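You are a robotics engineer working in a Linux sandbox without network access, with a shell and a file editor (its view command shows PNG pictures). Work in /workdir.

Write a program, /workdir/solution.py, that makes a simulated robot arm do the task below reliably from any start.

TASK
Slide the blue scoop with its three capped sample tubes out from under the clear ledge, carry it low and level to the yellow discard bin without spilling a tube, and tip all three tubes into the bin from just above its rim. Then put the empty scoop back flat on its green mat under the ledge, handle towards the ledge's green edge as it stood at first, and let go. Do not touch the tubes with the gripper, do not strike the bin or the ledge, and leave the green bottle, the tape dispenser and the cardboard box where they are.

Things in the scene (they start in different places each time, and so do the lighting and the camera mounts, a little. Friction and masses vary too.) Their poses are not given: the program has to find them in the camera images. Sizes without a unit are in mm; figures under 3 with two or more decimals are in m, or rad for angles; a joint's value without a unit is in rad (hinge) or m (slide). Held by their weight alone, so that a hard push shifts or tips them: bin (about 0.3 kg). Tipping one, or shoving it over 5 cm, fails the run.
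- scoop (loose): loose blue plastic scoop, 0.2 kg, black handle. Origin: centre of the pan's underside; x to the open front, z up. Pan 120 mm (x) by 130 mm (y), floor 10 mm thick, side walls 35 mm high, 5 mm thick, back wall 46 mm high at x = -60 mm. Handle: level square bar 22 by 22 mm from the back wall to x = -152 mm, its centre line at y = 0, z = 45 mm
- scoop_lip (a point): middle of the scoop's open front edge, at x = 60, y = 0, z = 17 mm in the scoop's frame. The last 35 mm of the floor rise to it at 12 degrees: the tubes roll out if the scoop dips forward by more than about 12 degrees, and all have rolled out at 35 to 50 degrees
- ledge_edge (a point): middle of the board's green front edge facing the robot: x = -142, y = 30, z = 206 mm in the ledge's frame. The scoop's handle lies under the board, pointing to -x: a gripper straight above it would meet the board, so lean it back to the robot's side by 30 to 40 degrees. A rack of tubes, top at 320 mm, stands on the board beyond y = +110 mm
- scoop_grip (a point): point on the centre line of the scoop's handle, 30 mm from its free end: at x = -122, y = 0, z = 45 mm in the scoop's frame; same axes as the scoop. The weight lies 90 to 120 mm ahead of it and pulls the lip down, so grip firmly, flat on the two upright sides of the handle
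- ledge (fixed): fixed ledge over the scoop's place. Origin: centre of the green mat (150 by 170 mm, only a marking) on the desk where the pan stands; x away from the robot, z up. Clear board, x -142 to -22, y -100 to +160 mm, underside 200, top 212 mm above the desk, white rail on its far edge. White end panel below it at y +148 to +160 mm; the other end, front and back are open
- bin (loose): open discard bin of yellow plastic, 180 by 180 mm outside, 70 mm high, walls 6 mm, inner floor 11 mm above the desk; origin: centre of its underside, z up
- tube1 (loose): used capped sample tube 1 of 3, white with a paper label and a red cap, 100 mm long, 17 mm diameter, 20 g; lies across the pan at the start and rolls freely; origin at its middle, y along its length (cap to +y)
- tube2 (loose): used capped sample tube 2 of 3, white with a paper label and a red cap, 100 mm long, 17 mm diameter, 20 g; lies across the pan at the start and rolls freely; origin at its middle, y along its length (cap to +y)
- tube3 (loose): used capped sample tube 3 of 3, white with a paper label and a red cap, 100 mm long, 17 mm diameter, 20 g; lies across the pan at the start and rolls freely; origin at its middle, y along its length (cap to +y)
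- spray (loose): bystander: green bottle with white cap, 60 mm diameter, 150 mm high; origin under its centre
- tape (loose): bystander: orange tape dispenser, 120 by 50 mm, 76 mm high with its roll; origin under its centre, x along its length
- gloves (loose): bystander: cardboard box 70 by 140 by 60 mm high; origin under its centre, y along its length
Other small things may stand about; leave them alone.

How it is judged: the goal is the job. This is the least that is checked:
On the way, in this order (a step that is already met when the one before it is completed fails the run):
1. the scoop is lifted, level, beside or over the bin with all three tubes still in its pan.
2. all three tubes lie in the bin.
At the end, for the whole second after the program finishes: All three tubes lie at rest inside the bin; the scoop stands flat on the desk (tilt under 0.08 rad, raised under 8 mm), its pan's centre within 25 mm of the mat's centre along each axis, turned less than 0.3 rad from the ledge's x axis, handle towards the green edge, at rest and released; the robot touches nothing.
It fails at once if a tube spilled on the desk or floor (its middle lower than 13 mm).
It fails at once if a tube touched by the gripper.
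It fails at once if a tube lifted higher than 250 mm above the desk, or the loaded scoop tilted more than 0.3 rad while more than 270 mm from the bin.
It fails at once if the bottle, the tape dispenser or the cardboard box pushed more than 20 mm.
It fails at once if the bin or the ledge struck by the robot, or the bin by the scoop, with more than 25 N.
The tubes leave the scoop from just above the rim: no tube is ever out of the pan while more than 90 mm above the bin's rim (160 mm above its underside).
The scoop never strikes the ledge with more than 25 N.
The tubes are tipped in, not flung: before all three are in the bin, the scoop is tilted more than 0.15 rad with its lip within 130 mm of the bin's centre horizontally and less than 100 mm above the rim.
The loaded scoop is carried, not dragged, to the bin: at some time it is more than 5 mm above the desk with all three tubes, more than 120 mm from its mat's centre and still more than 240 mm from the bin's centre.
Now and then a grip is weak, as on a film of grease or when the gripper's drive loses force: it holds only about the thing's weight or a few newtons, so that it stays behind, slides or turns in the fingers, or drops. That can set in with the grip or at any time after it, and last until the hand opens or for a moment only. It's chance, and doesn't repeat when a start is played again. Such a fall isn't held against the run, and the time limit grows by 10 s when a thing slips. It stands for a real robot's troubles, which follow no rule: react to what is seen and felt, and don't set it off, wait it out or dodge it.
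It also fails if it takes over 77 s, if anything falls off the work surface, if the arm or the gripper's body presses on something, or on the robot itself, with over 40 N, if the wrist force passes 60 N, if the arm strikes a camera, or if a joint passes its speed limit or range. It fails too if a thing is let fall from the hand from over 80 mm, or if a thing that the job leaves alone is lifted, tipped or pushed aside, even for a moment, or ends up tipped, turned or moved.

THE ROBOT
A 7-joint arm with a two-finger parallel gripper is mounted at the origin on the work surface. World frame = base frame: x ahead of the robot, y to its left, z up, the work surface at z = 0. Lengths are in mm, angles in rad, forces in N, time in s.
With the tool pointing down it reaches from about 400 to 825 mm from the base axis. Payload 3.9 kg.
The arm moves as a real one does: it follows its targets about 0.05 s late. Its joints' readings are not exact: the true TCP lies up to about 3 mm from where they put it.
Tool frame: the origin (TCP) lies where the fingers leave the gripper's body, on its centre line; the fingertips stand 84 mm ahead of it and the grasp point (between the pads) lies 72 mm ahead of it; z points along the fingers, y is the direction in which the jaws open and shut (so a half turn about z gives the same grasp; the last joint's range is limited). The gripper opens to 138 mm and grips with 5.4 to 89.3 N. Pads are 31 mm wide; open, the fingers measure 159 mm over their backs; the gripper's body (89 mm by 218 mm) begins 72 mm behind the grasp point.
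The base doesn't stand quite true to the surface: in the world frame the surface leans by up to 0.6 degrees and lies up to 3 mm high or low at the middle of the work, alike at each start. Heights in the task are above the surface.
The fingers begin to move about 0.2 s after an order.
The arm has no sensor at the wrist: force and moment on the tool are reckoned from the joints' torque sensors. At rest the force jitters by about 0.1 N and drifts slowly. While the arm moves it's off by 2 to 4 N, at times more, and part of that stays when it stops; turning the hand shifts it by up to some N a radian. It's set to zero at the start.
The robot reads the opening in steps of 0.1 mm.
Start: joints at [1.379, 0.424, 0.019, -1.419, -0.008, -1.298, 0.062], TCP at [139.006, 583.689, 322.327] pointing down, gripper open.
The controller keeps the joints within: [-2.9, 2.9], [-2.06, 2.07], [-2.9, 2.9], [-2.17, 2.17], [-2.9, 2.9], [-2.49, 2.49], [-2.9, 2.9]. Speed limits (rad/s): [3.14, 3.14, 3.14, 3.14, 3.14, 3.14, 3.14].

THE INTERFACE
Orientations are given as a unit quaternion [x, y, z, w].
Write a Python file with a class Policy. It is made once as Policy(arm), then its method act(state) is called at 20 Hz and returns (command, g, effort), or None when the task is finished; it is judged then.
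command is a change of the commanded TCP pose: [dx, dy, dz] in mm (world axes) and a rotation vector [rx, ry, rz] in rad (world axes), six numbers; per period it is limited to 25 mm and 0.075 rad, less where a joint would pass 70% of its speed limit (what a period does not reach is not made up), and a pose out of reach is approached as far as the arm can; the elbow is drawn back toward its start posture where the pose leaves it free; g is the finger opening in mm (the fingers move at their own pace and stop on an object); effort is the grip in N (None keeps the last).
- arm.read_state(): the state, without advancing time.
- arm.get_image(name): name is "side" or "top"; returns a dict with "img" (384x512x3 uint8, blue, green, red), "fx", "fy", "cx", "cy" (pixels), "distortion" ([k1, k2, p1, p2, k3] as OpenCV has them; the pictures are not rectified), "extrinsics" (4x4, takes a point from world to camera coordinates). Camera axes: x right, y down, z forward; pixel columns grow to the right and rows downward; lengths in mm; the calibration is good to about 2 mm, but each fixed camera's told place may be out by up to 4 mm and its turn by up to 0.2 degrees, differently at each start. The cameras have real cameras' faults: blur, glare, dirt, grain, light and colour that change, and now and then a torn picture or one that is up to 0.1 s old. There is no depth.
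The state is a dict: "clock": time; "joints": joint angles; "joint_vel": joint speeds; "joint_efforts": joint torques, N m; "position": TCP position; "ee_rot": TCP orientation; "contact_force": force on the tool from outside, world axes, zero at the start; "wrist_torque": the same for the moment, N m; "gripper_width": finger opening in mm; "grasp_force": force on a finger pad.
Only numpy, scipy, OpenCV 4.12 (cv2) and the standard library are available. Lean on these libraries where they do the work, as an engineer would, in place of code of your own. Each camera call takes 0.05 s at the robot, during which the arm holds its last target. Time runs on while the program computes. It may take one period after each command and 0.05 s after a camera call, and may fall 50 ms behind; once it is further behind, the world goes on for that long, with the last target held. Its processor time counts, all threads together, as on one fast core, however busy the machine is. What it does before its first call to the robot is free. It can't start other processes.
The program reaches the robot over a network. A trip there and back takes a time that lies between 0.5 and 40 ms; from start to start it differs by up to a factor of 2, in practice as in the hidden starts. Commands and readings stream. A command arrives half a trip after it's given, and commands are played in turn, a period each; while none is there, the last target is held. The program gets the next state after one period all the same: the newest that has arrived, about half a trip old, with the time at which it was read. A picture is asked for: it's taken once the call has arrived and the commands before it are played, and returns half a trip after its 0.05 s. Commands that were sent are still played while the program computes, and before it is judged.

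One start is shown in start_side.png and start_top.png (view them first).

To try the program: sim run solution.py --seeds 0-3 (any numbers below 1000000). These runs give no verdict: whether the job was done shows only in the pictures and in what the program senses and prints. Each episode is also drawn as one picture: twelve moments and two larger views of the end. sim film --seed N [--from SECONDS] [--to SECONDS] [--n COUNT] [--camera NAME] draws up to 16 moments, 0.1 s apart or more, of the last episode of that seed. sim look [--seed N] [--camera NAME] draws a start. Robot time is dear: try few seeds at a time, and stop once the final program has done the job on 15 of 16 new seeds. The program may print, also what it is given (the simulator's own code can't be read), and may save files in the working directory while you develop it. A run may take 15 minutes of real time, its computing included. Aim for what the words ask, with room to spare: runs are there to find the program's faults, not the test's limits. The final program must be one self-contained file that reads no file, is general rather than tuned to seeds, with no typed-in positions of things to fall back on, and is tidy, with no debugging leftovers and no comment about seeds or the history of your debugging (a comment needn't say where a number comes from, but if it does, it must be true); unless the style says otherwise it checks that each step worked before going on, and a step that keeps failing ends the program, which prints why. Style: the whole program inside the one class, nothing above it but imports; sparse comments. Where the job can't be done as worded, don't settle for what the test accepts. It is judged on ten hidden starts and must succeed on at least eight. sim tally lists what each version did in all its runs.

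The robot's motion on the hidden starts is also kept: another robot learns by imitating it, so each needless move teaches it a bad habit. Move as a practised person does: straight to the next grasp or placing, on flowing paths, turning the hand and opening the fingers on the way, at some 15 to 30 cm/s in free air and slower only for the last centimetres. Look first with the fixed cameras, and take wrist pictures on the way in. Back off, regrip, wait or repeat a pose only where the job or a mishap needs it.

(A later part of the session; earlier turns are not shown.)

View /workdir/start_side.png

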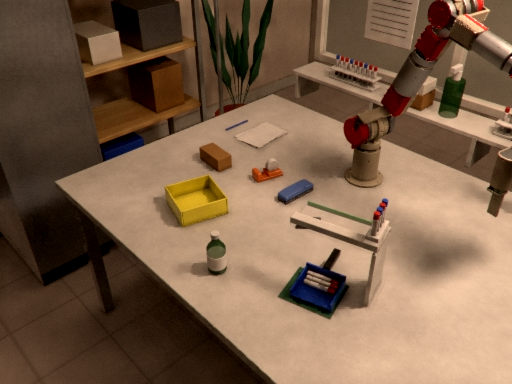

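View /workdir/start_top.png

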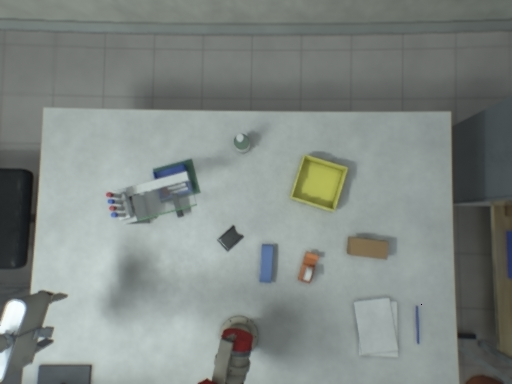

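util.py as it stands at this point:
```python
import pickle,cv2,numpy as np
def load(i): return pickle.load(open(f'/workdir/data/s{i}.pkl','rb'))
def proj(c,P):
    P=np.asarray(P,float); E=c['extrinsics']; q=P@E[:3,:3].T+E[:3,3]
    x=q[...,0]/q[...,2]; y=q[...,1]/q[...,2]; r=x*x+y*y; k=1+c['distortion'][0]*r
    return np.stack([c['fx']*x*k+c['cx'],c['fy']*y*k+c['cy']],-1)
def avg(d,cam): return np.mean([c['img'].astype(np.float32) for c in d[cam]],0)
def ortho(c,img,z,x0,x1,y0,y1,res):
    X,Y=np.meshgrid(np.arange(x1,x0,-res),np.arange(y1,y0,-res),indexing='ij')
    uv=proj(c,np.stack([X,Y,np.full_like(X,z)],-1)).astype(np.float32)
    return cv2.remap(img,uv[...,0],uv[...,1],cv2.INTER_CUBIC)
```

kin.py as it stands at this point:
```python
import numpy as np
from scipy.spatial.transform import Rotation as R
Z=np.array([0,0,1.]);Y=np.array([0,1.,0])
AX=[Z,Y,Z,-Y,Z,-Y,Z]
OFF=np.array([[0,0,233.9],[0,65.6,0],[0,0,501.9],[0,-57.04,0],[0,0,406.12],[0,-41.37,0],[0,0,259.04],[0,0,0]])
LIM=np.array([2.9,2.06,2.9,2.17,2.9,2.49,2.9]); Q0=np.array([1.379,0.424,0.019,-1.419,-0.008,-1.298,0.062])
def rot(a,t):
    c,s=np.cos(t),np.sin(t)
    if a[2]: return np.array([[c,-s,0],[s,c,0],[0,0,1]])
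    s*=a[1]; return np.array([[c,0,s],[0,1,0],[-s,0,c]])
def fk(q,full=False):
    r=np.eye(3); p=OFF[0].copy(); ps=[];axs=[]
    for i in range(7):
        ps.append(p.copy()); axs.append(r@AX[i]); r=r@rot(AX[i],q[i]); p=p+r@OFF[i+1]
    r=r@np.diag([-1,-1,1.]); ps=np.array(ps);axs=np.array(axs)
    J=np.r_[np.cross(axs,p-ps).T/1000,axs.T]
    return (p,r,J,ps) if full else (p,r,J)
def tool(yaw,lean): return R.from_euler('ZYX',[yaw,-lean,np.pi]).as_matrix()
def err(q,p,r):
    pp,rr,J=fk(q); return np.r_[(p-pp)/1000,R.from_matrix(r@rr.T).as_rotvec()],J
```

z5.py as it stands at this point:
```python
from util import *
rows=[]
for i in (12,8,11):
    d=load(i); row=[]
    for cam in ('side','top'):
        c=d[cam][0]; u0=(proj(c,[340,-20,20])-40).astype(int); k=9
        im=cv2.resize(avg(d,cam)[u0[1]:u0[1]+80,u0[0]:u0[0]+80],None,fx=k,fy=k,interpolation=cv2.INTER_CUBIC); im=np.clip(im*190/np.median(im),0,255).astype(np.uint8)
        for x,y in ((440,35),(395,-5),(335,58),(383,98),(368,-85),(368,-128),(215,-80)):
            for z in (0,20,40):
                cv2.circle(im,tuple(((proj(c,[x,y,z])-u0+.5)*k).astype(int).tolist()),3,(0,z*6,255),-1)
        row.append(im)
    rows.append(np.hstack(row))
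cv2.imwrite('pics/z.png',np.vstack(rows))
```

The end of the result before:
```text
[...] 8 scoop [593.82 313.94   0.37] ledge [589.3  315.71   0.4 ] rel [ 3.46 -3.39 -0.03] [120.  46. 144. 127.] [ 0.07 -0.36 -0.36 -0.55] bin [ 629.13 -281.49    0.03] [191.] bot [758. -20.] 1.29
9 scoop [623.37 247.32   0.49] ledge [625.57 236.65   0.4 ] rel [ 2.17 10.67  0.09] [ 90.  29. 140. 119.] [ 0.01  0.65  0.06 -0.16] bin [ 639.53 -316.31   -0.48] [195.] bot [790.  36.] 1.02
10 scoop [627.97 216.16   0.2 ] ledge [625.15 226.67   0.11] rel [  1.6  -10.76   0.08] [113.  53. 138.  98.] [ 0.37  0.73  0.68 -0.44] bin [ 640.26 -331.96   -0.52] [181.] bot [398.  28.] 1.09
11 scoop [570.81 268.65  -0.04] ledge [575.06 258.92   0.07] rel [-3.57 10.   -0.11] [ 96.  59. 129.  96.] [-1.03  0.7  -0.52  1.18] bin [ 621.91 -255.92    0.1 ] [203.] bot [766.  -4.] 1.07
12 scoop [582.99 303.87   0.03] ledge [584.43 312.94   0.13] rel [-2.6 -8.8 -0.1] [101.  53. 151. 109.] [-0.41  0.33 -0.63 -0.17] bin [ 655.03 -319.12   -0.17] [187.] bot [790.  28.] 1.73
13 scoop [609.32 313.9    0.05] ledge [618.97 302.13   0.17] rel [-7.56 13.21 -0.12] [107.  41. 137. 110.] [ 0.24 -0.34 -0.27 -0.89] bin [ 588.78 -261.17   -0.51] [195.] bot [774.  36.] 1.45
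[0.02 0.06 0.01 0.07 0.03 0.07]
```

```bash
cd /workdir; cat > solution.py <<'E'
import itertools

import cv2
import numpy as np
from scipy.interpolate import BSpline, interp1d
from scipy.optimize import least_squares
from scipy.spatial.transform import Rotation


class Policy:
    """Empties the scoop into the bin and puts it back.

    A pose is (x, y, z, yaw, pitch), with positive pitch dipping the frame's x axis. The hand's
    frame sits at the grasp point, fingers along -z. A box is (x0, x1, y0, y1, z0, z1). A grip is
    (x, z, pitch) of the hand in the scoop's frame.
    """

    PAN = (-60, 60, -65, 65, 0, 35)
    BACK = (-60, -55, -65, 65, 0, 46)
    HANDLE = (-152, -60, -11, 11, 34, 56)
    MAT = (-75, 75, -85, 85, 0, 1)
    EDGE = (-143, -141, -100, 160, 200, 212)
    RAIL = (-52, -20, -100, 160, 200, 226)
    PANEL = (-142, -22, 148, 160, 0, 200)
    RACK = (-142, -22, 110, 160, 212, 320)
    BIN = (-90, 90, -90, 90, 0, 70)
    # The hand's body is slimmer on the side that faces the ledge.
    BODY = (-45, 31, -109, 109, 72, 184)
    NECK = (-35, 35, -35, 35, 184, 280)
    WRIST = (-65, 65, -65, 65, 280, 390)
    FINGERS = (-16, 16, -22, 22, -12, 72)
    OPEN_FINGERS = [(-16, 16, 38, 49, -12, 72), (-16, 16, -49, -38, -12, 72)]

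    DT = 0.05
    TCP_BACK, WRIST_BACK, SHOULDER = 72, 331, (0, 0, 234)
    OPENING, EFFORT = 76, 85
    CARRY_HEIGHT, POUR_HEIGHT, CRADLE, TIP = 16, 88, -0.03, 0.88
    CONTRAST = {"dark": 0.06, "blue": 0.03, "green": 0.012, "yellow": 0.05}

    def __init__(self, arm):
        self.arm = arm
        self.steps = self.run()

    def act(self, state):
        self.state = state
        try:
            return next(self.steps, None)
        except RuntimeError as reason:
            print("Stopped:", reason)
            return None

    # Geometry

    @staticmethod
    def corners(box):
        return np.array(list(itertools.product(box[:2], box[2:4], box[4:])), float)

    @staticmethod
    def lattice(*axes):
        return np.stack(np.meshgrid(*axes, indexing="ij"), -1).reshape(-1, len(axes)).astype(float)

    @staticmethod
    def axes(pose):
        return Rotation.from_euler("ZY", np.asarray(pose)[..., 3:]).as_matrix()

    def place(self, pose, points):
        return np.asarray(points, float) @ self.axes(pose).swapaxes(-1, -2) + pose[..., None, :3]

    def local(self, pose, points):
        return (points - pose[..., None, :3]) @ self.axes(pose)

    def shifted(self, pose, offset, pitch=0.0):
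        moved = np.array(pose, float)
        moved[..., :3] += (self.axes(pose) @ np.asarray(offset, float)[..., None])[..., 0]
        moved[..., 4] += pitch
        return moved

    def hand_on(self, scoop, grip):
        return self.shifted(scoop, [grip[0], 0, grip[1]], grip[2])

    def scoop_in(self, hand, grip):
        return self.shifted(self.shifted(hand, [0, 0, 0], -grip[2]), [-grip[0], 0, -grip[1]])

    @staticmethod
    def gap(points, box):
        """Signed distance from a box to the nearest of the points."""
        low, high = np.reshape(box, (3, 2)).T
        x, y, z = np.moveaxis(np.maximum(low - points, points - high), -1, 0)
        outside = np.sqrt(np.maximum(x, 0) ** 2 + np.maximum(y, 0) ** 2 + np.maximum(z, 0) ** 2)
        return (outside + np.minimum(np.maximum(np.maximum(x, y), z), 0)).min(-1)

    # Vision

    def look(self, frames=1):
        return [self.make_view([self.arm.get_image(name) for _ in range(frames)]) for name in ("side", "top")]

    def make_view(self, shots):
        """An undistorted picture as colour scores relative to the nearby desk."""
        cam = shots[0]
        K = np.array([[cam["fx"], 0, cam["cx"]], [0, cam["fy"], cam["cy"]], [0, 0, 1]])
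        image = cv2.undistort(np.mean([s["img"] for s in shots], 0, np.float32), K, cam["distortion"])
        small = cv2.resize(image, None, fx=0.25, fy=0.25, interpolation=cv2.INTER_AREA).astype(np.uint8)
        desk = cv2.medianBlur(cv2.morphologyEx(small, cv2.MORPH_CLOSE, np.ones((5, 5))), 25)
        desk = cv2.resize(cv2.GaussianBlur(desk.astype(np.float32), (0, 0), 2), image.shape[1::-1])
        b, g, r = cv2.split(cv2.GaussianBlur(image, (0, 0), 0.6) / (desk + 1))
        grey = (b + g + r) / 3
        level = grey + 0.2
        return {"P": K @ cam["extrinsics"][:3], "dark": 1 - grey,
                "blue": np.clip((b - (g + r) / 2) / level, -0.1, 0.6),
                "green": np.clip((g - (b + r) / 2) / level, -0.05, 0.3),
                "yellow": np.clip((np.minimum(g, r) - b) / level, 0, 0.8),
                "red": (r - np.maximum(g, b)) / level}

    @staticmethod
    def project(view, points):
        q = points @ view["P"][:, :3].T + view["P"][:, 3]
        return q[..., :2] / q[..., 2:]

    @staticmethod
    def sample(image, uv):
        rows = uv.reshape(-1, uv.shape[-2], 2).astype(np.float32)
        return cv2.remap(image, rows, None, cv2.INTER_LINEAR).reshape(uv.shape[:-1])

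    def seen(self, view, colour, points):
        return self.sample(view[colour], self.project(view, points))

    def search(self, views, probes, poses):
        """The pose whose probes, given as (points, colour, weight), best match the pictures."""
        placed = [self.place(poses, points) for points, _, _ in probes]
        score = sum(weight * self.seen(view, colour, points).mean(-1)
                    for view in views for points, (_, colour, weight) in zip(placed, probes))
        return poses[score.argmax()], score.max()

    def near(self, pose, span, step, turn, turn_step):
        shifts = np.arange(-span, span + 1, step)
        return pose + self.lattice(shifts, shifts, [0], np.arange(-turn, turn + 1e-6, turn_step), [0])

    def workspace(self, step):
        poses = self.lattice(np.arange(150, 860, step), np.arange(-700, 701, step), [0], [0], [0])
        return poses[np.hypot(*poses.T[:2]) < 900]

    def uncovered(self, view, points, covers):
        uv = self.project(view, points).tolist()
        free = np.ones(len(uv), bool)
        for pose, box in covers:
            hull = cv2.convexHull(self.project(view, self.place(pose, self.corners(box))).astype(np.float32))
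            free &= np.array([cv2.pointPolygonTest(hull, p, True) < -1.5 for p in uv], bool)
        return free

    def outline(self, view, pose, box, covers):
        """Points on a box's silhouette that no cover hides, with their outward normals."""
        vertices = self.corners(box)
        uv = self.project(view, self.place(pose, vertices))
        ring = cv2.convexHull(uv.astype(np.float32), returnPoints=False).ravel()
        points, normals = [], []
        for i, j in zip(ring, np.roll(ring, -1)):
            d = uv[j] - uv[i]
            length = np.hypot(*d)
            for t in np.arange(1.25, length - 1, 1.5) / length:
                points.append(vertices[i] + t * (vertices[j] - vertices[i]))
                normals.append([d[1] / length, -d[0] / length])
        points, normals = np.array(points), np.array(normals)
        free = self.uncovered(view, self.place(pose, points), covers)
        return points[free], normals[free]

    def refine(self, views, guess, poses_of, parts_of):
        """Fit parameters to colour edges; each camera's picture may shift by about a pixel.

        poses_of(parameters) gives the things' poses and parts_of(*poses) lists their parts as
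        (thing, box, colour, covers). Also returns how many points of each part lie on an edge.
        """
        def errors(x):
            poses, shifts = poses_of(x[:size]), x[size:].reshape(-1, 2)
            return [((self.project(views[v], self.place(poses[thing], points)) + shifts[v] - found) * normals).sum(1)
                    for _, v, thing, points, normals, found in matches]

        def residuals(x):
            return np.r_[np.arcsinh(2 * np.concatenate(errors(x))) / 2, 2 * x[size:], 1e-3 * (x[:size] - guess)]

        size = len(guess)
        x = np.r_[guess, np.zeros(2 * len(views))]
        for reach in (5, 3, 2):
            poses, shifts = poses_of(x[:size]), x[size:].reshape(-1, 2)
            offsets = np.arange(-reach, reach + 0.1, 0.25)
            parts, matches = parts_of(*poses), []
            for (n, (thing, box, colour, covers)), (v, view) in itertools.product(enumerate(parts), enumerate(views)):
                points, normals = self.outline(view, poses[thing], box, covers)
                if len(points):
                    uv = self.project(view, self.place(poses[thing], points)) + shifts[v]
                    line = uv[:, None] + offsets[:, None] * normals[:, None]
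                    half = 0.75 * normals[:, None]
                    step = self.sample(view[colour], line - half) - self.sample(view[colour], line + half)
                    best = step.argmax(1)
                    good = (step.max(1) > self.CONTRAST[colour]) & (best > 0) & (best < len(offsets) - 1)
                    matches.append((n, v, thing, points[good], normals[good], line[good, best[good]]))
            x = least_squares(residuals, x, x_scale="jac", ftol=1e-3).x
        support = np.zeros(len(parts))
        for match, error in zip(matches, errors(x)):
            support[match[0]] += np.sum(np.abs(error) < 1)
        return x[:size], support

    @staticmethod
    def standing(parameters):
        return [np.array([x, y, 0, yaw, 0]) for x, y, yaw in np.reshape(parameters, (-1, 3))]

    def scoop_probes(self):
        walls = np.r_[self.lattice(np.linspace(-50, 50, 5), [-60, 60], [28]),
                      self.lattice([-56, 40, 52], np.linspace(-50, 50, 5), [20])]
        around = np.r_[self.lattice(np.linspace(-50, 50, 4), [-95, 95], [20]),
                       self.lattice([-110, 90], np.linspace(-60, 60, 4), [20])]
        bar = self.lattice(np.linspace(-145, -80, 6), [0], [48])
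        flanks = self.lattice(np.linspace(-145, -100, 3), [-32, 32], [48])
        return [(walls, "blue", 2), (around, "blue", -2), (bar, "dark", 1), (flanks, "dark", -1)]

    def scoop_parts(self, scoop, covers):
        pan, back, handle = ((scoop, box) for box in (self.PAN, self.BACK, self.HANDLE))
        return [(0, self.PAN, "blue", [back, handle] + covers), (0, self.BACK, "blue", [pan, handle] + covers),
                (0, self.HANDLE, "dark", [pan, back] + covers)]

    def spot_scoop(self, views):
        floor = self.lattice(np.linspace(-45, 45, 5), np.linspace(-50, 50, 5), [18])
        probes, spots, found = self.scoop_probes(), self.workspace(15), []
        for _ in range(2):
            spot, _ = self.search(views, [(floor, "blue", 1), (floor, "dark", 0.15)], spots)
            spots = spots[np.hypot(*(spots - spot).T[:2]) > 150]
            found.append(self.search(views, probes, self.near(spot, 27, 9, np.pi, 0.12)))
        pose = max(found, key=lambda f: f[1])[0]
        return self.search(views, probes, self.near(pose, 12, 4, 0.15, 0.03))[0]

    def find_station(self, views):
        def parts_of(scoop, ledge):
            covers = [(ledge, self.RAIL), (ledge, self.PANEL)]
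            return self.scoop_parts(scoop, covers) + [
                (1, self.MAT, "dark", [(scoop, box) for box in (self.PAN, self.BACK, self.HANDLE)] + covers),
                (1, self.EDGE, "green", [(ledge, self.RACK), (ledge, self.RAIL)])]

        scoop = self.spot_scoop(views)
        along = np.linspace(-95, 105, 12)
        mat = np.r_[self.lattice(np.linspace(-70, 70, 5), [-79, 79], [0]), self.lattice([69], [-40, 0, 40], [0])]
        probes = [(self.lattice([-142], along, [206]), "green", 6),
                  (self.lattice([-160, -124], along[::2], [206]), "green", -6),
                  (mat, "dark", 1), (mat * 1.2, "dark", -1)]
        ledge, _ = self.search(views, probes, self.near(scoop, 30, 5, 0.3, 0.04))
        fit, support = self.refine(views, np.r_[scoop[[0, 1, 3]], ledge[[0, 1, 3]]], self.standing, parts_of)
        return self.standing(fit), support

    def find_bin(self, views):
        inside = self.lattice(np.linspace(-75, 75, 5), np.linspace(-75, 75, 5), [45])
        spot, _ = self.search(views, [(inside, "yellow", 1)], self.workspace(20))
        rim = np.r_[self.lattice(np.linspace(-82, 82, 6), [-82, 82], [66]),
                    self.lattice([-82, 82], np.linspace(-50, 50, 4), [66])]
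        pose, _ = self.search(views, [(rim, "yellow", 1), (rim * [1.25, 1.25, 1], "yellow", -1)],
                              self.near(spot, 24, 6, np.pi / 4, 0.08))
        fit, support = self.refine(views, pose[[0, 1, 3]], self.standing, lambda _: [(0, self.BIN, "yellow", [])])
        return self.standing(fit)[0], support[0]

    def find_bottle(self, views):
        angles = np.arange(8) * np.pi / 4
        ring = np.c_[np.cos(angles), np.sin(angles), np.zeros(8)]
        shoulder, clear = ring * 22 + [0, 0, 105], ring * 58 + [0, 0, 105]
        spots = self.workspace(10)
        spots = spots[np.hypot(*(spots[:, :2] - self.place(self.ledge, [-50, 30, 0])[0, :2]).T) > 150]
        shoulder, clear = self.place(spots, shoulder), self.place(spots, clear)
        scores = []
        for view in views:
            body = view["dark"].clip(0, 0.4) + 4 * view["green"] - 2 * view["yellow"] * (view is views[1])
            inner, outer = (self.sample(body, self.project(view, points)).mean(-1) for points in (shoulder, clear))
            scores.append(np.maximum(inner - outer, 0))
        score = np.sqrt(np.prod(scores, 0))
        return spots[score.argmax()], score.max()

    def find_clutter(self, views):
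        return np.array([[300., -100, 45]])

    def survey(self):
        views = self.look(2)
        (self.scoop, self.ledge), support = self.find_station(views)
        self.bin, bin_support = self.find_bin(views)
        self.bottle, bottle_score = self.find_bottle(views)
        print(self.scoop.round(2), self.ledge.round(2), self.bin.round(2), self.bottle[:2], support, bin_support, bottle_score)
        self.map_obstacles(self.find_clutter(views))

    # Planning

    def map_obstacles(self, clutter):
        across, along = np.linspace(-142, -22, 5), np.linspace(-100, 160, 11)
        ledge = np.r_[self.lattice([-142], along, [200, 212]), self.lattice(across[1:], [-100], [200, 226]),
                      self.lattice(across[::2], [148, 160], [20, 60, 100, 150]),
                      self.lattice(across[::2], [110, 160], [265, 320])]
        side = np.linspace(-90, 90, 7)
        rim = np.r_[self.lattice(side, [-90, 90], [70]), self.lattice([-90, 90], side[1:-1], [70])]
        bottle = self.lattice([0], [0], [30, 60, 90, 125])
        # (points, clearance wanted from them)
        self.obstacles = [(self.place(self.ledge, ledge), 24), (self.place(self.bin, rim), 18),
                          (self.place(self.bottle, bottle), 60), (clutter, 14)]

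    def extension(self, hands):
        """Distance from shoulder to wrist; the elbow swings out below 400 and gives up near 350."""
        return np.linalg.norm(self.shifted(hands, [0, 0, self.WRIST_BACK])[..., :3] - self.SHOULDER, axis=-1)

    def shortfalls(self, hands, grip, scoop=None):
        """Weighted millimetres by which hand poses miss their clearances and the arm's reach."""
        boxes = [self.BODY, self.NECK, self.WRIST] + (self.OPEN_FINGERS if grip is None else [self.FINGERS])
        terms = []
        for points, margin in self.obstacles:
            around = self.local(hands, points)
            gaps = [self.gap(around, box) for box in boxes]
            if grip is not None:
                around = self.local(self.scoop_in(hands, grip), points)
                gaps += [self.gap(around, self.PAN[:5] + (100,)), self.gap(around, self.HANDLE)]
            terms.append(margin - np.min(gaps, 0))
        if scoop is not None:
            points = np.r_[self.lattice(np.linspace(-152, -62, 10), [-11, 11], [34, 56]),
                           self.lattice([-60], np.linspace(-65, 65, 9), [46])]
            around = self.local(hands, self.place(scoop, points))
            terms.append(20 - np.min([self.gap(around, box) for box in boxes], 0))
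        extension = self.extension(hands)
        return np.maximum(np.stack(terms + [1.5 * (366 - extension), 0.12 * (410 - extension)], -1), 0)

    def best_of(self, hands, preference, grip=None):
        return np.argmin((self.shortfalls(hands, grip) ** 2).sum(-1) + preference)

    def choose_grip(self, scoop):
        grips = self.lattice(np.arange(-130, -117, 2), [44], -np.radians(np.arange(22, 36)))
        hands = np.array([self.hand_on(scoop, grip) for grip in grips])
        preference = (0.6 * (grips[:, 0] + 122)) ** 2 + (1.2 * (np.degrees(grips[:, 2]) + 30)) ** 2
        return grips[self.best_of(hands, preference)]

    def choose_pour(self, hand):
        """The level hand pose over the bin that is easiest to get to."""
        headings = np.arctan2(self.bin[1], self.bin[0]) + np.linspace(-1.2, 0.3, 31)
        centres = self.lattice([self.bin[0]], [self.bin[1]], [self.POUR_HEIGHT], headings, [0])
        hands = self.hand_on(self.shifted(centres, [-90, 0, 0], self.CRADLE), self.grip)
        return hands[self.best_of(hands, (6 * (hands[:, 3] - hand[3])) ** 2, self.grip)]

    def choose_rest(self):
        offsets = self.lattice(np.arange(-10, 11, 2), np.arange(-8, 9, 4), [0], np.arange(-0.1, 0.11, 0.025), [0])
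        scoops = np.c_[self.place(self.ledge, offsets[:, :3]), self.ledge[3:] + offsets[:, 3:]]
        hands = self.hand_on(scoops, self.grip)
        return hands[self.best_of(hands, ((offsets * [0.6, 0.8, 0, 60, 0]) ** 2).sum(1), self.grip)]

    def route(self, head, tail, grip=None, scoop=None):
        """A smooth clear path between the first and last control poses given; low if carrying."""
        def terms(hands):
            found = self.shortfalls(hands, grip, scoop)
            if grip is None:
                return np.c_[found, np.maximum(40 - hands[:, 2], 0)]
            height = self.scoop_in(hands, grip)[:, 2] - self.CARRY_HEIGHT
            return np.c_[found, np.where(height < 0, 0.7 * height * midway, 0.03 * height)]

        def controls(x):
            points = straight.copy()
            points[inner, :free] = x.reshape(-1, free) / scale[:free]
            return points

        def residuals(x):
            points = controls(x)
            return np.r_[terms(basis @ points).ravel(), (bending @ (points * scale))[:, :free].ravel()]

        def jacobian(x):
            hands = basis @ controls(x)
            base = terms(hands)
            slopes = np.stack([terms(hands + 0.1 * unit) - base for unit in np.diag(1 / scale)[:free]], -1) / 0.1
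            chained = np.einsum("ntd,nc->ntcd", slopes, basis[:, inner]).reshape(-1, len(x))
            return np.r_[chained, np.kron(bending[:, inner], np.eye(free))]

        free, scale = (5 if grip is None else 4), np.array([1, 1, 1, 250, 250])
        span = np.linalg.norm((tail[0] - head[-1]) * scale)
        between = np.linspace(head[-1], tail[0], 3 + min(int(span / 90), 5))[1:-1]
        straight = np.vstack([head, between, tail])
        count, inner = len(straight), slice(len(head), len(head) + len(between))
        spline = BSpline(np.r_[[0] * 3, np.linspace(0, 1, count - 2), [1] * 3], np.eye(count), 3)
        stations = np.linspace(0, 1, 38)[1:-1]
        basis, midway = spline(stations), basis_weight if False else None
        midway = basis[:, inner].sum(1)
        bending = np.r_[0.25 * np.diff(np.eye(count), 2, 0), 0.06 * np.diff(np.eye(count), 1, 0)]
        guess = straight[inner] + ([0, 0, 50, 0, 0] if grip is not None else [-40, 0, 30, 0, 0])
        fit = least_squares(residuals, (guess * scale)[:, :free].ravel(), jacobian, x_scale=20, ftol=3e-3, max_nfev=25)
        self.nfev = fit.nfev
        return spline(np.linspace(0, 1, 150)) @ controls(fit.x)

    def tipping(self, hand):
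        """Tip the scoop about its front edge, which sinks towards the rim."""
        share = np.linspace(0, 1, 40)
        edge = np.tile(self.shifted(self.scoop_in(hand, self.grip), [60, 0, 0]), (40, 1))
        edge[:, 2] -= (edge[0, 2] - self.BIN[5] - 12) * share
        edge[:, 4] += (self.TIP - edge[0, 4]) * share
        return self.hand_on(self.shifted(edge, [-60, 0, 0]), self.grip)

    def pace(self, path, speed, gentle=(1, 1)):
        """Poses for each period: slower near a gentle end and while the elbow swings out."""
        def travel(points):
            return np.linalg.norm(np.diff(points, axis=0), axis=-1)

        swing = np.interp(self.extension(path), [350, 360, 378, 400, 430], [1.3, 0.8, 0.4, 0.1, 0])
        wrist, far = (self.shifted(path, offset)[:, :3] for offset in ([0, 0, self.WRIST_BACK], [100, 0, -60]))
        lengths = np.max([travel(path[:, :3]), travel(far), 0.8 * travel(wrist), 300 * travel(path[:, 3:])], 0)
        done = np.cumsum(lengths) - lengths / 2
        care = gentle[0] * np.exp(-done / 25) + gentle[1] * np.exp((done - lengths.sum()) / 25)
        times = np.r_[0, np.cumsum(np.hypot(lengths * (1 + 2.5 * care), 250 * np.diff(swing)) + 1e-6)] / speed
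        ticks = np.linspace(0, times[-1], int(times[-1] / self.DT) + 2)
        # Averaging over the arm's period of sway keeps it from swaying.
        window = np.convolve(np.ones(12), np.ones(4)) / 48
        ticks = np.convolve(np.pad(ticks, len(window) - 1, "edge"), window, "valid")
        return interp1d(times, path, axis=0)(ticks.clip(0, times[-1]))[1:]

    # Motion

    def hand(self):
        turn = Rotation.from_quat(self.state["ee_rot"])
        yaw, pitch, _ = turn.as_euler("ZYX")
        return np.r_[self.state["position"] + turn.apply([0, 0, self.TCP_BACK]), yaw, pitch]

    def tool(self, hand):
        return self.shifted(hand, [0, 0, self.TCP_BACK])[:3], Rotation.from_euler("ZYX", [*hand[3:], np.pi])

    def step(self, target):
        """One period towards a hand pose, with a slow trim against sag, friction and lost motion."""
        position, turn = self.tool(self.targets[-2])
        error = np.r_[position - self.state["position"], (turn * Rotation.from_quat(self.state["ee_rot"]).inv()).as_rotvec()]
        self.error = error
        (old, old_turn), (new, new_turn) = self.tool(self.targets[-1]), self.tool(target)
        self.targets = [self.targets[-1], target]
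        return np.r_[new - old, (new_turn * old_turn.inv()).as_rotvec()] + 0.05 * error, self.opening, self.EFFORT

    def follow(self, poses):
        for pose in poses:
            yield self.step(pose)

    def hold(self, periods):
        yield from self.follow([self.targets[-1]] * periods)

    # The job

    def pick(self):
        grip = self.choose_grip(self.scoop)
        goal = self.hand_on(self.scoop, grip)
        path = self.route([self.targets[-1]], [self.shifted(goal, [0, 0, 25]), goal], scoop=self.scoop)
        self.opening = self.OPENING
        yield from self.follow(self.pace(path, 260, (0, 1)))
        self.opening = 0
        for _ in range(20):
            yield from self.hold(1)
            if self.state["grasp_force"] > 0.7 * self.EFFORT:
                break
        hand = self.hand()
        x, _, z = self.local(self.scoop, hand[:3])[0]
        self.grip = np.array([x, z, hand[4] - self.scoop[4]])
        print('grip', grip, self.grip, self.state['gripper_width'], self.state['grasp_force'])

    def lifted(self, hand):
        return hand + [0, 0, self.CARRY_HEIGHT, 0, self.CRADLE]

    def run(self):
        self.targets = [self.hand()] * 2
        self.survey()
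        yield from self.pick()
        start = self.targets[-1]
        pour = self.choose_pour(start)
        path = self.route([start, self.lifted(start)], [pour], self.grip)
        yield from self.follow(self.pace(path, 200, (1, 0)))
        self.look()
        tip = self.tipping(pour)
        yield from self.follow(self.pace(tip, 170, (0, 0)))
        self.look()
        rest = self.choose_rest()
        path = self.route([pour], [self.lifted(rest), rest], self.grip)
        yield from self.follow(self.pace(np.r_[tip[::-1], path], 240, (0, 1)))
        self.opening = self.OPENING
        yield from self.hold(7)
        yield from self.follow(self.pace(np.linspace(rest, self.shifted(rest, [0, 0, 45]), 20), 200, (0, 0)))
        print(self.find_station(self.look()))
E
sed -i 's/        basis, midway = spline(stations), basis_weight if False else None/        basis = spline(stations)/' solution.py
cat > off.py <<'E'
"""Offline: planner + emulated controller, on captured or random layouts."""
import sys,time,importlib
from util import *
import kin,emu
from kin import R
from solution import Policy
np.set_printoptions(precision=2,suppress=True,linewidth=220)
class P(Policy):
    def look(self,n=1): return None
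    def find_station(self,v): return ''
    def survey(self):
        r=self.rng; u=lambda a,b:(a+(b-a)*r.beta(.6,.6))
        self.ledge=np.array([u(570,632),u(220,320),0,u(.04,.48),0]); self.scoop=self.shifted(self.ledge,[u(-9,9),u(-12,12),0]); self.scoop[3]+=u(-.11,.11)
        self.bin=np.array([u(585,660),u(-335,-250),0,u(-.8,.8),0]); self.bottle=np.array([u(755,795),u(-25,40),0,0,0])
        self.map_obstacles(np.r_[self.lattice(np.arange(220,371,25),[-80,-105,-128],[50]),np.array([[440,35,15],[395,-5,15],[335,58,15],[383,98,15],[410,66,15],[400,30,15]])])
    def route(self,*a,**k):
        t=time.process_time(); p=super().route(*a,**k); self.routes.append((p,a[2] if len(a)>2 else None,k.get('scoop'),time.process_time()-t,self.nfev)); return p
def episode(seed):
    p=P(None); p.rng=np.random.default_rng(seed); p.routes=[]; q=kin.Q0.copy(); hist=[q,q]; out=[]
    while True:
        pos,r,_=kin.fk(hist[-2]); s=dict(position=pos,ee_rot=R.from_matrix(r).as_quat(),grasp_force=85.,gripper_width=22.,clock=len(out)*.05,contact_force=np.zeros(3),joints=hist[-2])
        c=p.act(s)
        if c is None: break
        q=emu.step(q,c[0],5,.003,.02,True,.3); hist.append(q); pos,r,_=kin.fk(q); tp,tr=p.tool(p.targets[-1])
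        out.append(np.r_[q,np.linalg.norm(pos-tp),np.degrees((tr*R.from_matrix(r).inv()).magnitude()),p.targets[-1]])
    return p,np.array(out)
def draw(p):
    im=np.full((520,700,3),255,np.uint8); px=lambda P:np.c_[(520-P[:,1])*.7,(850-P[:,0])*.7].astype(np.int32)
    def box(pose,b,c): cv2.polylines(im,[cv2.convexHull(px(p.place(pose,p.corners(b))))],True,c)
    box(p.ledge,(-142,-22,-100,160,0,0),(0,150,0)); box(p.bin,p.BIN,(0,180,220)); box(p.bottle,(-30,30,-30,30,0,0),(0,150,0))
    for q in px(p.obstacles[3][0]): cv2.circle(im,tuple(q.tolist()),2,(0,0,0))
    cv2.polylines(im,[px(p.routes[0][0])],False,(200,0,200))
    for h in p.routes[1][0][::15]:
        s=p.scoop_in(h,p.grip); box(s,p.PAN,(255,0,0)); box(s,p.HANDLE,(0,0,0)); cv2.putText(im,'%d'%s[2],tuple(px(s[None])[0].tolist()),0,.4,(0,0,255))
    for rt,c in zip(p.routes,((200,0,200),(0,0,255),(0,200,0))): cv2.polylines(im,[px(p.shifted(rt[0],[0,0,331]))],False,c)
    return im
def job(seed):
    import io,contextlib
    with contextlib.redirect_stdout(io.StringIO()): p,o=episode(seed)
    t='%2d L%s lean %.0f gx %.0f T %.1f err %4.1f@%4.1f %3.1f q3 %.2f q5 %.2f q6 %.2f dq %.1f |'%(seed,p.ledge[[0,1,3]],-np.degrees(p.grip[2]),p.grip[0],len(o)*.05,o[:,7].max(),o[:,7].argmax()*.05,o[:,8].max(),o[:,2].min(),o[:,4].min(),o[:,5].max(),np.abs(np.diff(o[:,:7],axis=0)).max()*20)
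    for path,g,sc,ct,n in p.routes: t+=' %s d%.0f %.2fs|'%(p.shortfalls(path,g,sc).max(0)[:-2].round().astype(int),p.extension(path).min(),ct)
    return t,draw(p)
if __name__=='__main__':
    from multiprocessing import Pool
    res=Pool(4).map(job,range(int(sys.argv[1]),int(sys.argv[2])))
    for t,_ in res: print(t)
    ims=[r[1] for r in res[:6]]
    cv2.imwrite('pics/z.png',np.vstack([np.hstack(ims[i:i+2]) for i in range(0,6,2)]))
E
OMP_NUM_THREADS=1 python3 off.py 0 24
```

View /workdir/pics/z.png

```text
 0 L[620.05 301.95   0.48] lean 31 gx -124 T 16.5 err  0.0@ 0.0 0.0 q3 -1.20 q5 -0.25 q6 0.03 dq 1.6 | [3 0 0 0 0] d407 0.09s| [2 1 1 0] d389 0.14s| [2 2 1 0] d390 0.16s|
 1 L[572.57 257.53   0.38] lean 29 gx -128 T 18.5 err  0.0@ 0.0 0.0 q3 -0.88 q5 -0.05 q6 -0.16 dq 1.9 | [5 0 0 0 0] d364 0.12s| [8 3 0 0] d360 0.11s| [7 2 0 0] d360 0.09s|
 2 L[597.61 317.43   0.43] lean 30 gx -122 T 18.4 err  0.0@ 0.0 0.0 q3 -0.72 q5 -0.01 q6 -0.00 dq 1.8 | [2 0 0 0 0] d396 0.06s| [1 0 1 0] d364 0.15s| [1 1 1 0] d364 0.18s|
 3 L[579.62 227.28   0.42] lean 28 gx -126 T 17.9 err  0.5@13.0 0.3 q3 -1.20 q5 -0.27 q6 -0.23 dq 2.2 | [6 0 0 0 2] d363 0.09s| [7 2 1 0] d361 0.18s| [5 2 1 0] d361 0.21s|
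 4 L[631.04 288.93   0.45] lean 30 gx -122 T 17.4 err  0.0@ 0.0 0.0 q3 -0.47 q5 -0.02 q6 -0.03 dq 1.9 | [1 0 0 0 2] d408 0.14s| [0 1 1 0] d376 0.13s| [0 1 1 0] d376 0.17s|
 5 L[615.11 223.67   0.47] lean 32 gx -124 T 17.7 err  1.5@ 3.0 0.2 q3 -0.67 q5 -0.01 q6 -0.27 dq 2.2 | [1 0 0 0 2] d382 0.09s| [3 2 0 0] d372 0.10s| [1 2 1 0] d371 0.10s|
 6 L[612.1  269.39   0.38] lean 32 gx -126 T 17.2 err  8.4@ 4.4 0.9 q3 -1.26 q5 -0.23 q6 0.04 dq 2.2 | [3 0 0 0 2] d386 0.08s| [5 1 1 0] d376 0.14s| [2 1 1 0] d376 0.13s|
 7 L[625.   234.43   0.04] lean 31 gx -122 T 19.2 err 18.9@ 5.2 3.1 q3 -0.85 q5 -0.14 q6 0.01 dq 2.2 | [0 0 0 0 1] d415 0.05s| [2 1 2 0] d365 0.15s| [2 1 2 0] d365 0.16s|
 8 L[581.22 276.67   0.07] lean 30 gx -122 T 19.9 err  0.0@ 0.0 0.0 q3 -1.29 q5 -0.15 q6 -0.04 dq 1.7 | [1 0 0 0 1] d391 0.06s| [27  1  0  0] d362 0.17s| [23  1  0  0] d357 0.18s|
 9 L[623.58 220.93   0.47] lean 29 gx -122 T 18.3 err  0.0@ 0.0 0.0 q3 -0.75 q5 -0.01 q6 -0.13 dq 1.8 | [1 0 0 0 2] d383 0.11s| [1 1 1 0] d363 0.14s| [1 1 1 0] d363 0.14s|
10 L[628.63 310.14   0.4 ] lean 30 gx -122 T 17.1 err  1.7@12.4 0.5 q3 -0.40 q5 -0.10 q6 0.00 dq 2.2 | [0 0 0 0 1] d414 0.07s| [2 1 2 0] d389 0.15s| [0 1 2 0] d397 0.19s|
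11 L[575.85 319.38   0.06] lean 30 gx -122 T 16.4 err  0.0@ 0.0 0.0 q3 -1.36 q5 -0.34 q6 -0.06 dq 2.0 | [0 0 0 0 1] d408 0.05s| [3 1 0 0] d391 0.20s| [3 1 0 0] d390 0.19s|
12 L[602.41 286.71   0.46] lean 29 gx -122 T 17.1 err  0.2@12.4 0.0 q3 -0.38 q5 -0.13 q6 -0.06 dq 2.2 | [1 0 0 0 2] d387 0.08s| [1 1 0 0] d386 0.14s| [1 1 0 0] d392 0.12s|
13 L[623.84 221.51   0.48] lean 29 gx -122 T 16.4 err  0.0@ 0.0 0.0 q3 -0.34 q5 -0.13 q6 -0.13 dq 1.9 | [1 0 0 0 2] d395 0.11s| [0 2 0 0] d396 0.11s| [1 1 0 0] d394 0.14s|
14 L[619.63 276.49   0.22] lean 32 gx -124 T 16.5 err  1.3@12.0 0.7 q3 -1.28 q5 -0.30 q6 0.02 dq 2.2 | [2 0 0 0 1] d407 0.07s| [3 0 0 0] d376 0.28s| [14  0  0  0] d362 0.14s|
15 L[629.99 310.65   0.38] lean 30 gx -122 T 18.3 err  0.0@ 0.0 0.0 q3 -0.58 q5 -0.01 q6 0.00 dq 2.0 | [0 0 0 0 1] d415 0.06s| [0 1 1 0] d370 0.13s| [0 1 1 0] d370 0.13s|
16 L[607.97 230.15   0.48] lean 29 gx -120 T 16.6 err  0.3@12.3 0.1 q3 -0.48 q5 -0.08 q6 -0.17 dq 2.2 | [1 0 0 0 2] d374 0.10s| [2 1 1 0] d373 0.11s| [2 1 1 0] d382 0.14s|
17 L[628.32 286.66   0.16] lean 32 gx -126 T 17.7 err  0.7@12.8 0.2 q3 -0.71 q5 -0.14 q6 -0.01 dq 2.2 | [6 0 0 0 0] d408 0.06s| [6 1 3 0] d368 0.09s| [2 1 3 0] d368 0.13s|
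18 L[586.96 308.46   0.28] lean 32 gx -125 T 18.6 err  2.1@ 3.1 0.1 q3 -0.74 q5 -0.02 q6 -0.02 dq 2.2 | [2 0 0 0 2] d378 0.06s| [4 2 1 0] d368 0.11s| [2 2 1 0] d368 0.11s|
19 L[627.42 239.82   0.19] lean 30 gx -122 T 16.8 err  0.9@12.2 0.5 q3 -1.19 q5 -0.26 q6 -0.00 dq 2.2 | [1 0 0 0 2] d395 0.06s| [2 0 0 0] d375 0.17s| [2 0 0 0] d374 0.16s|
20 L[588.81 228.1    0.46] lean 28 gx -120 T 17.2 err  0.0@ 0.0 0.0 q3 -0.66 q5 -0.08 q6 -0.26 dq 1.9 | [1 0 0 0 2] d366 0.09s| [2 2 0 0] d365 0.09s| [3 1 0 0] d368 0.14s|
21 L[630.11 310.12   0.09] lean 31 gx -124 T 16.2 err  0.0@ 0.0 0.0 q3 -1.22 q5 -0.31 q6 -0.02 dq 1.8 | [0 0 0 0 1] d426 0.06s| [3 0 0 0] d385 0.27s| [3 0 0 0] d387 0.23s|
22 L[615.5  223.45   0.05] lean 32 gx -124 T 18.5 err 31.5@ 5.2 5.2 q3 -0.85 q5 -0.15 q6 0.05 dq 2.2 | [3 0 0 0 0] d404 0.06s| [7 3 1 0] d362 0.14s| [7 3 1 0] d362 0.13s|
23 L[604.18 266.78   0.33] lean 29 gx -122 T 17.2 err  0.7@12.4 0.2 q3 -0.52 q5 -0.09 q6 -0.04 dq 2.2 | [1 0 0 0 2] d391 0.06s| [2 2 0 0] d382 0.10s| [1 2 0 0] d382 0.10s|
```

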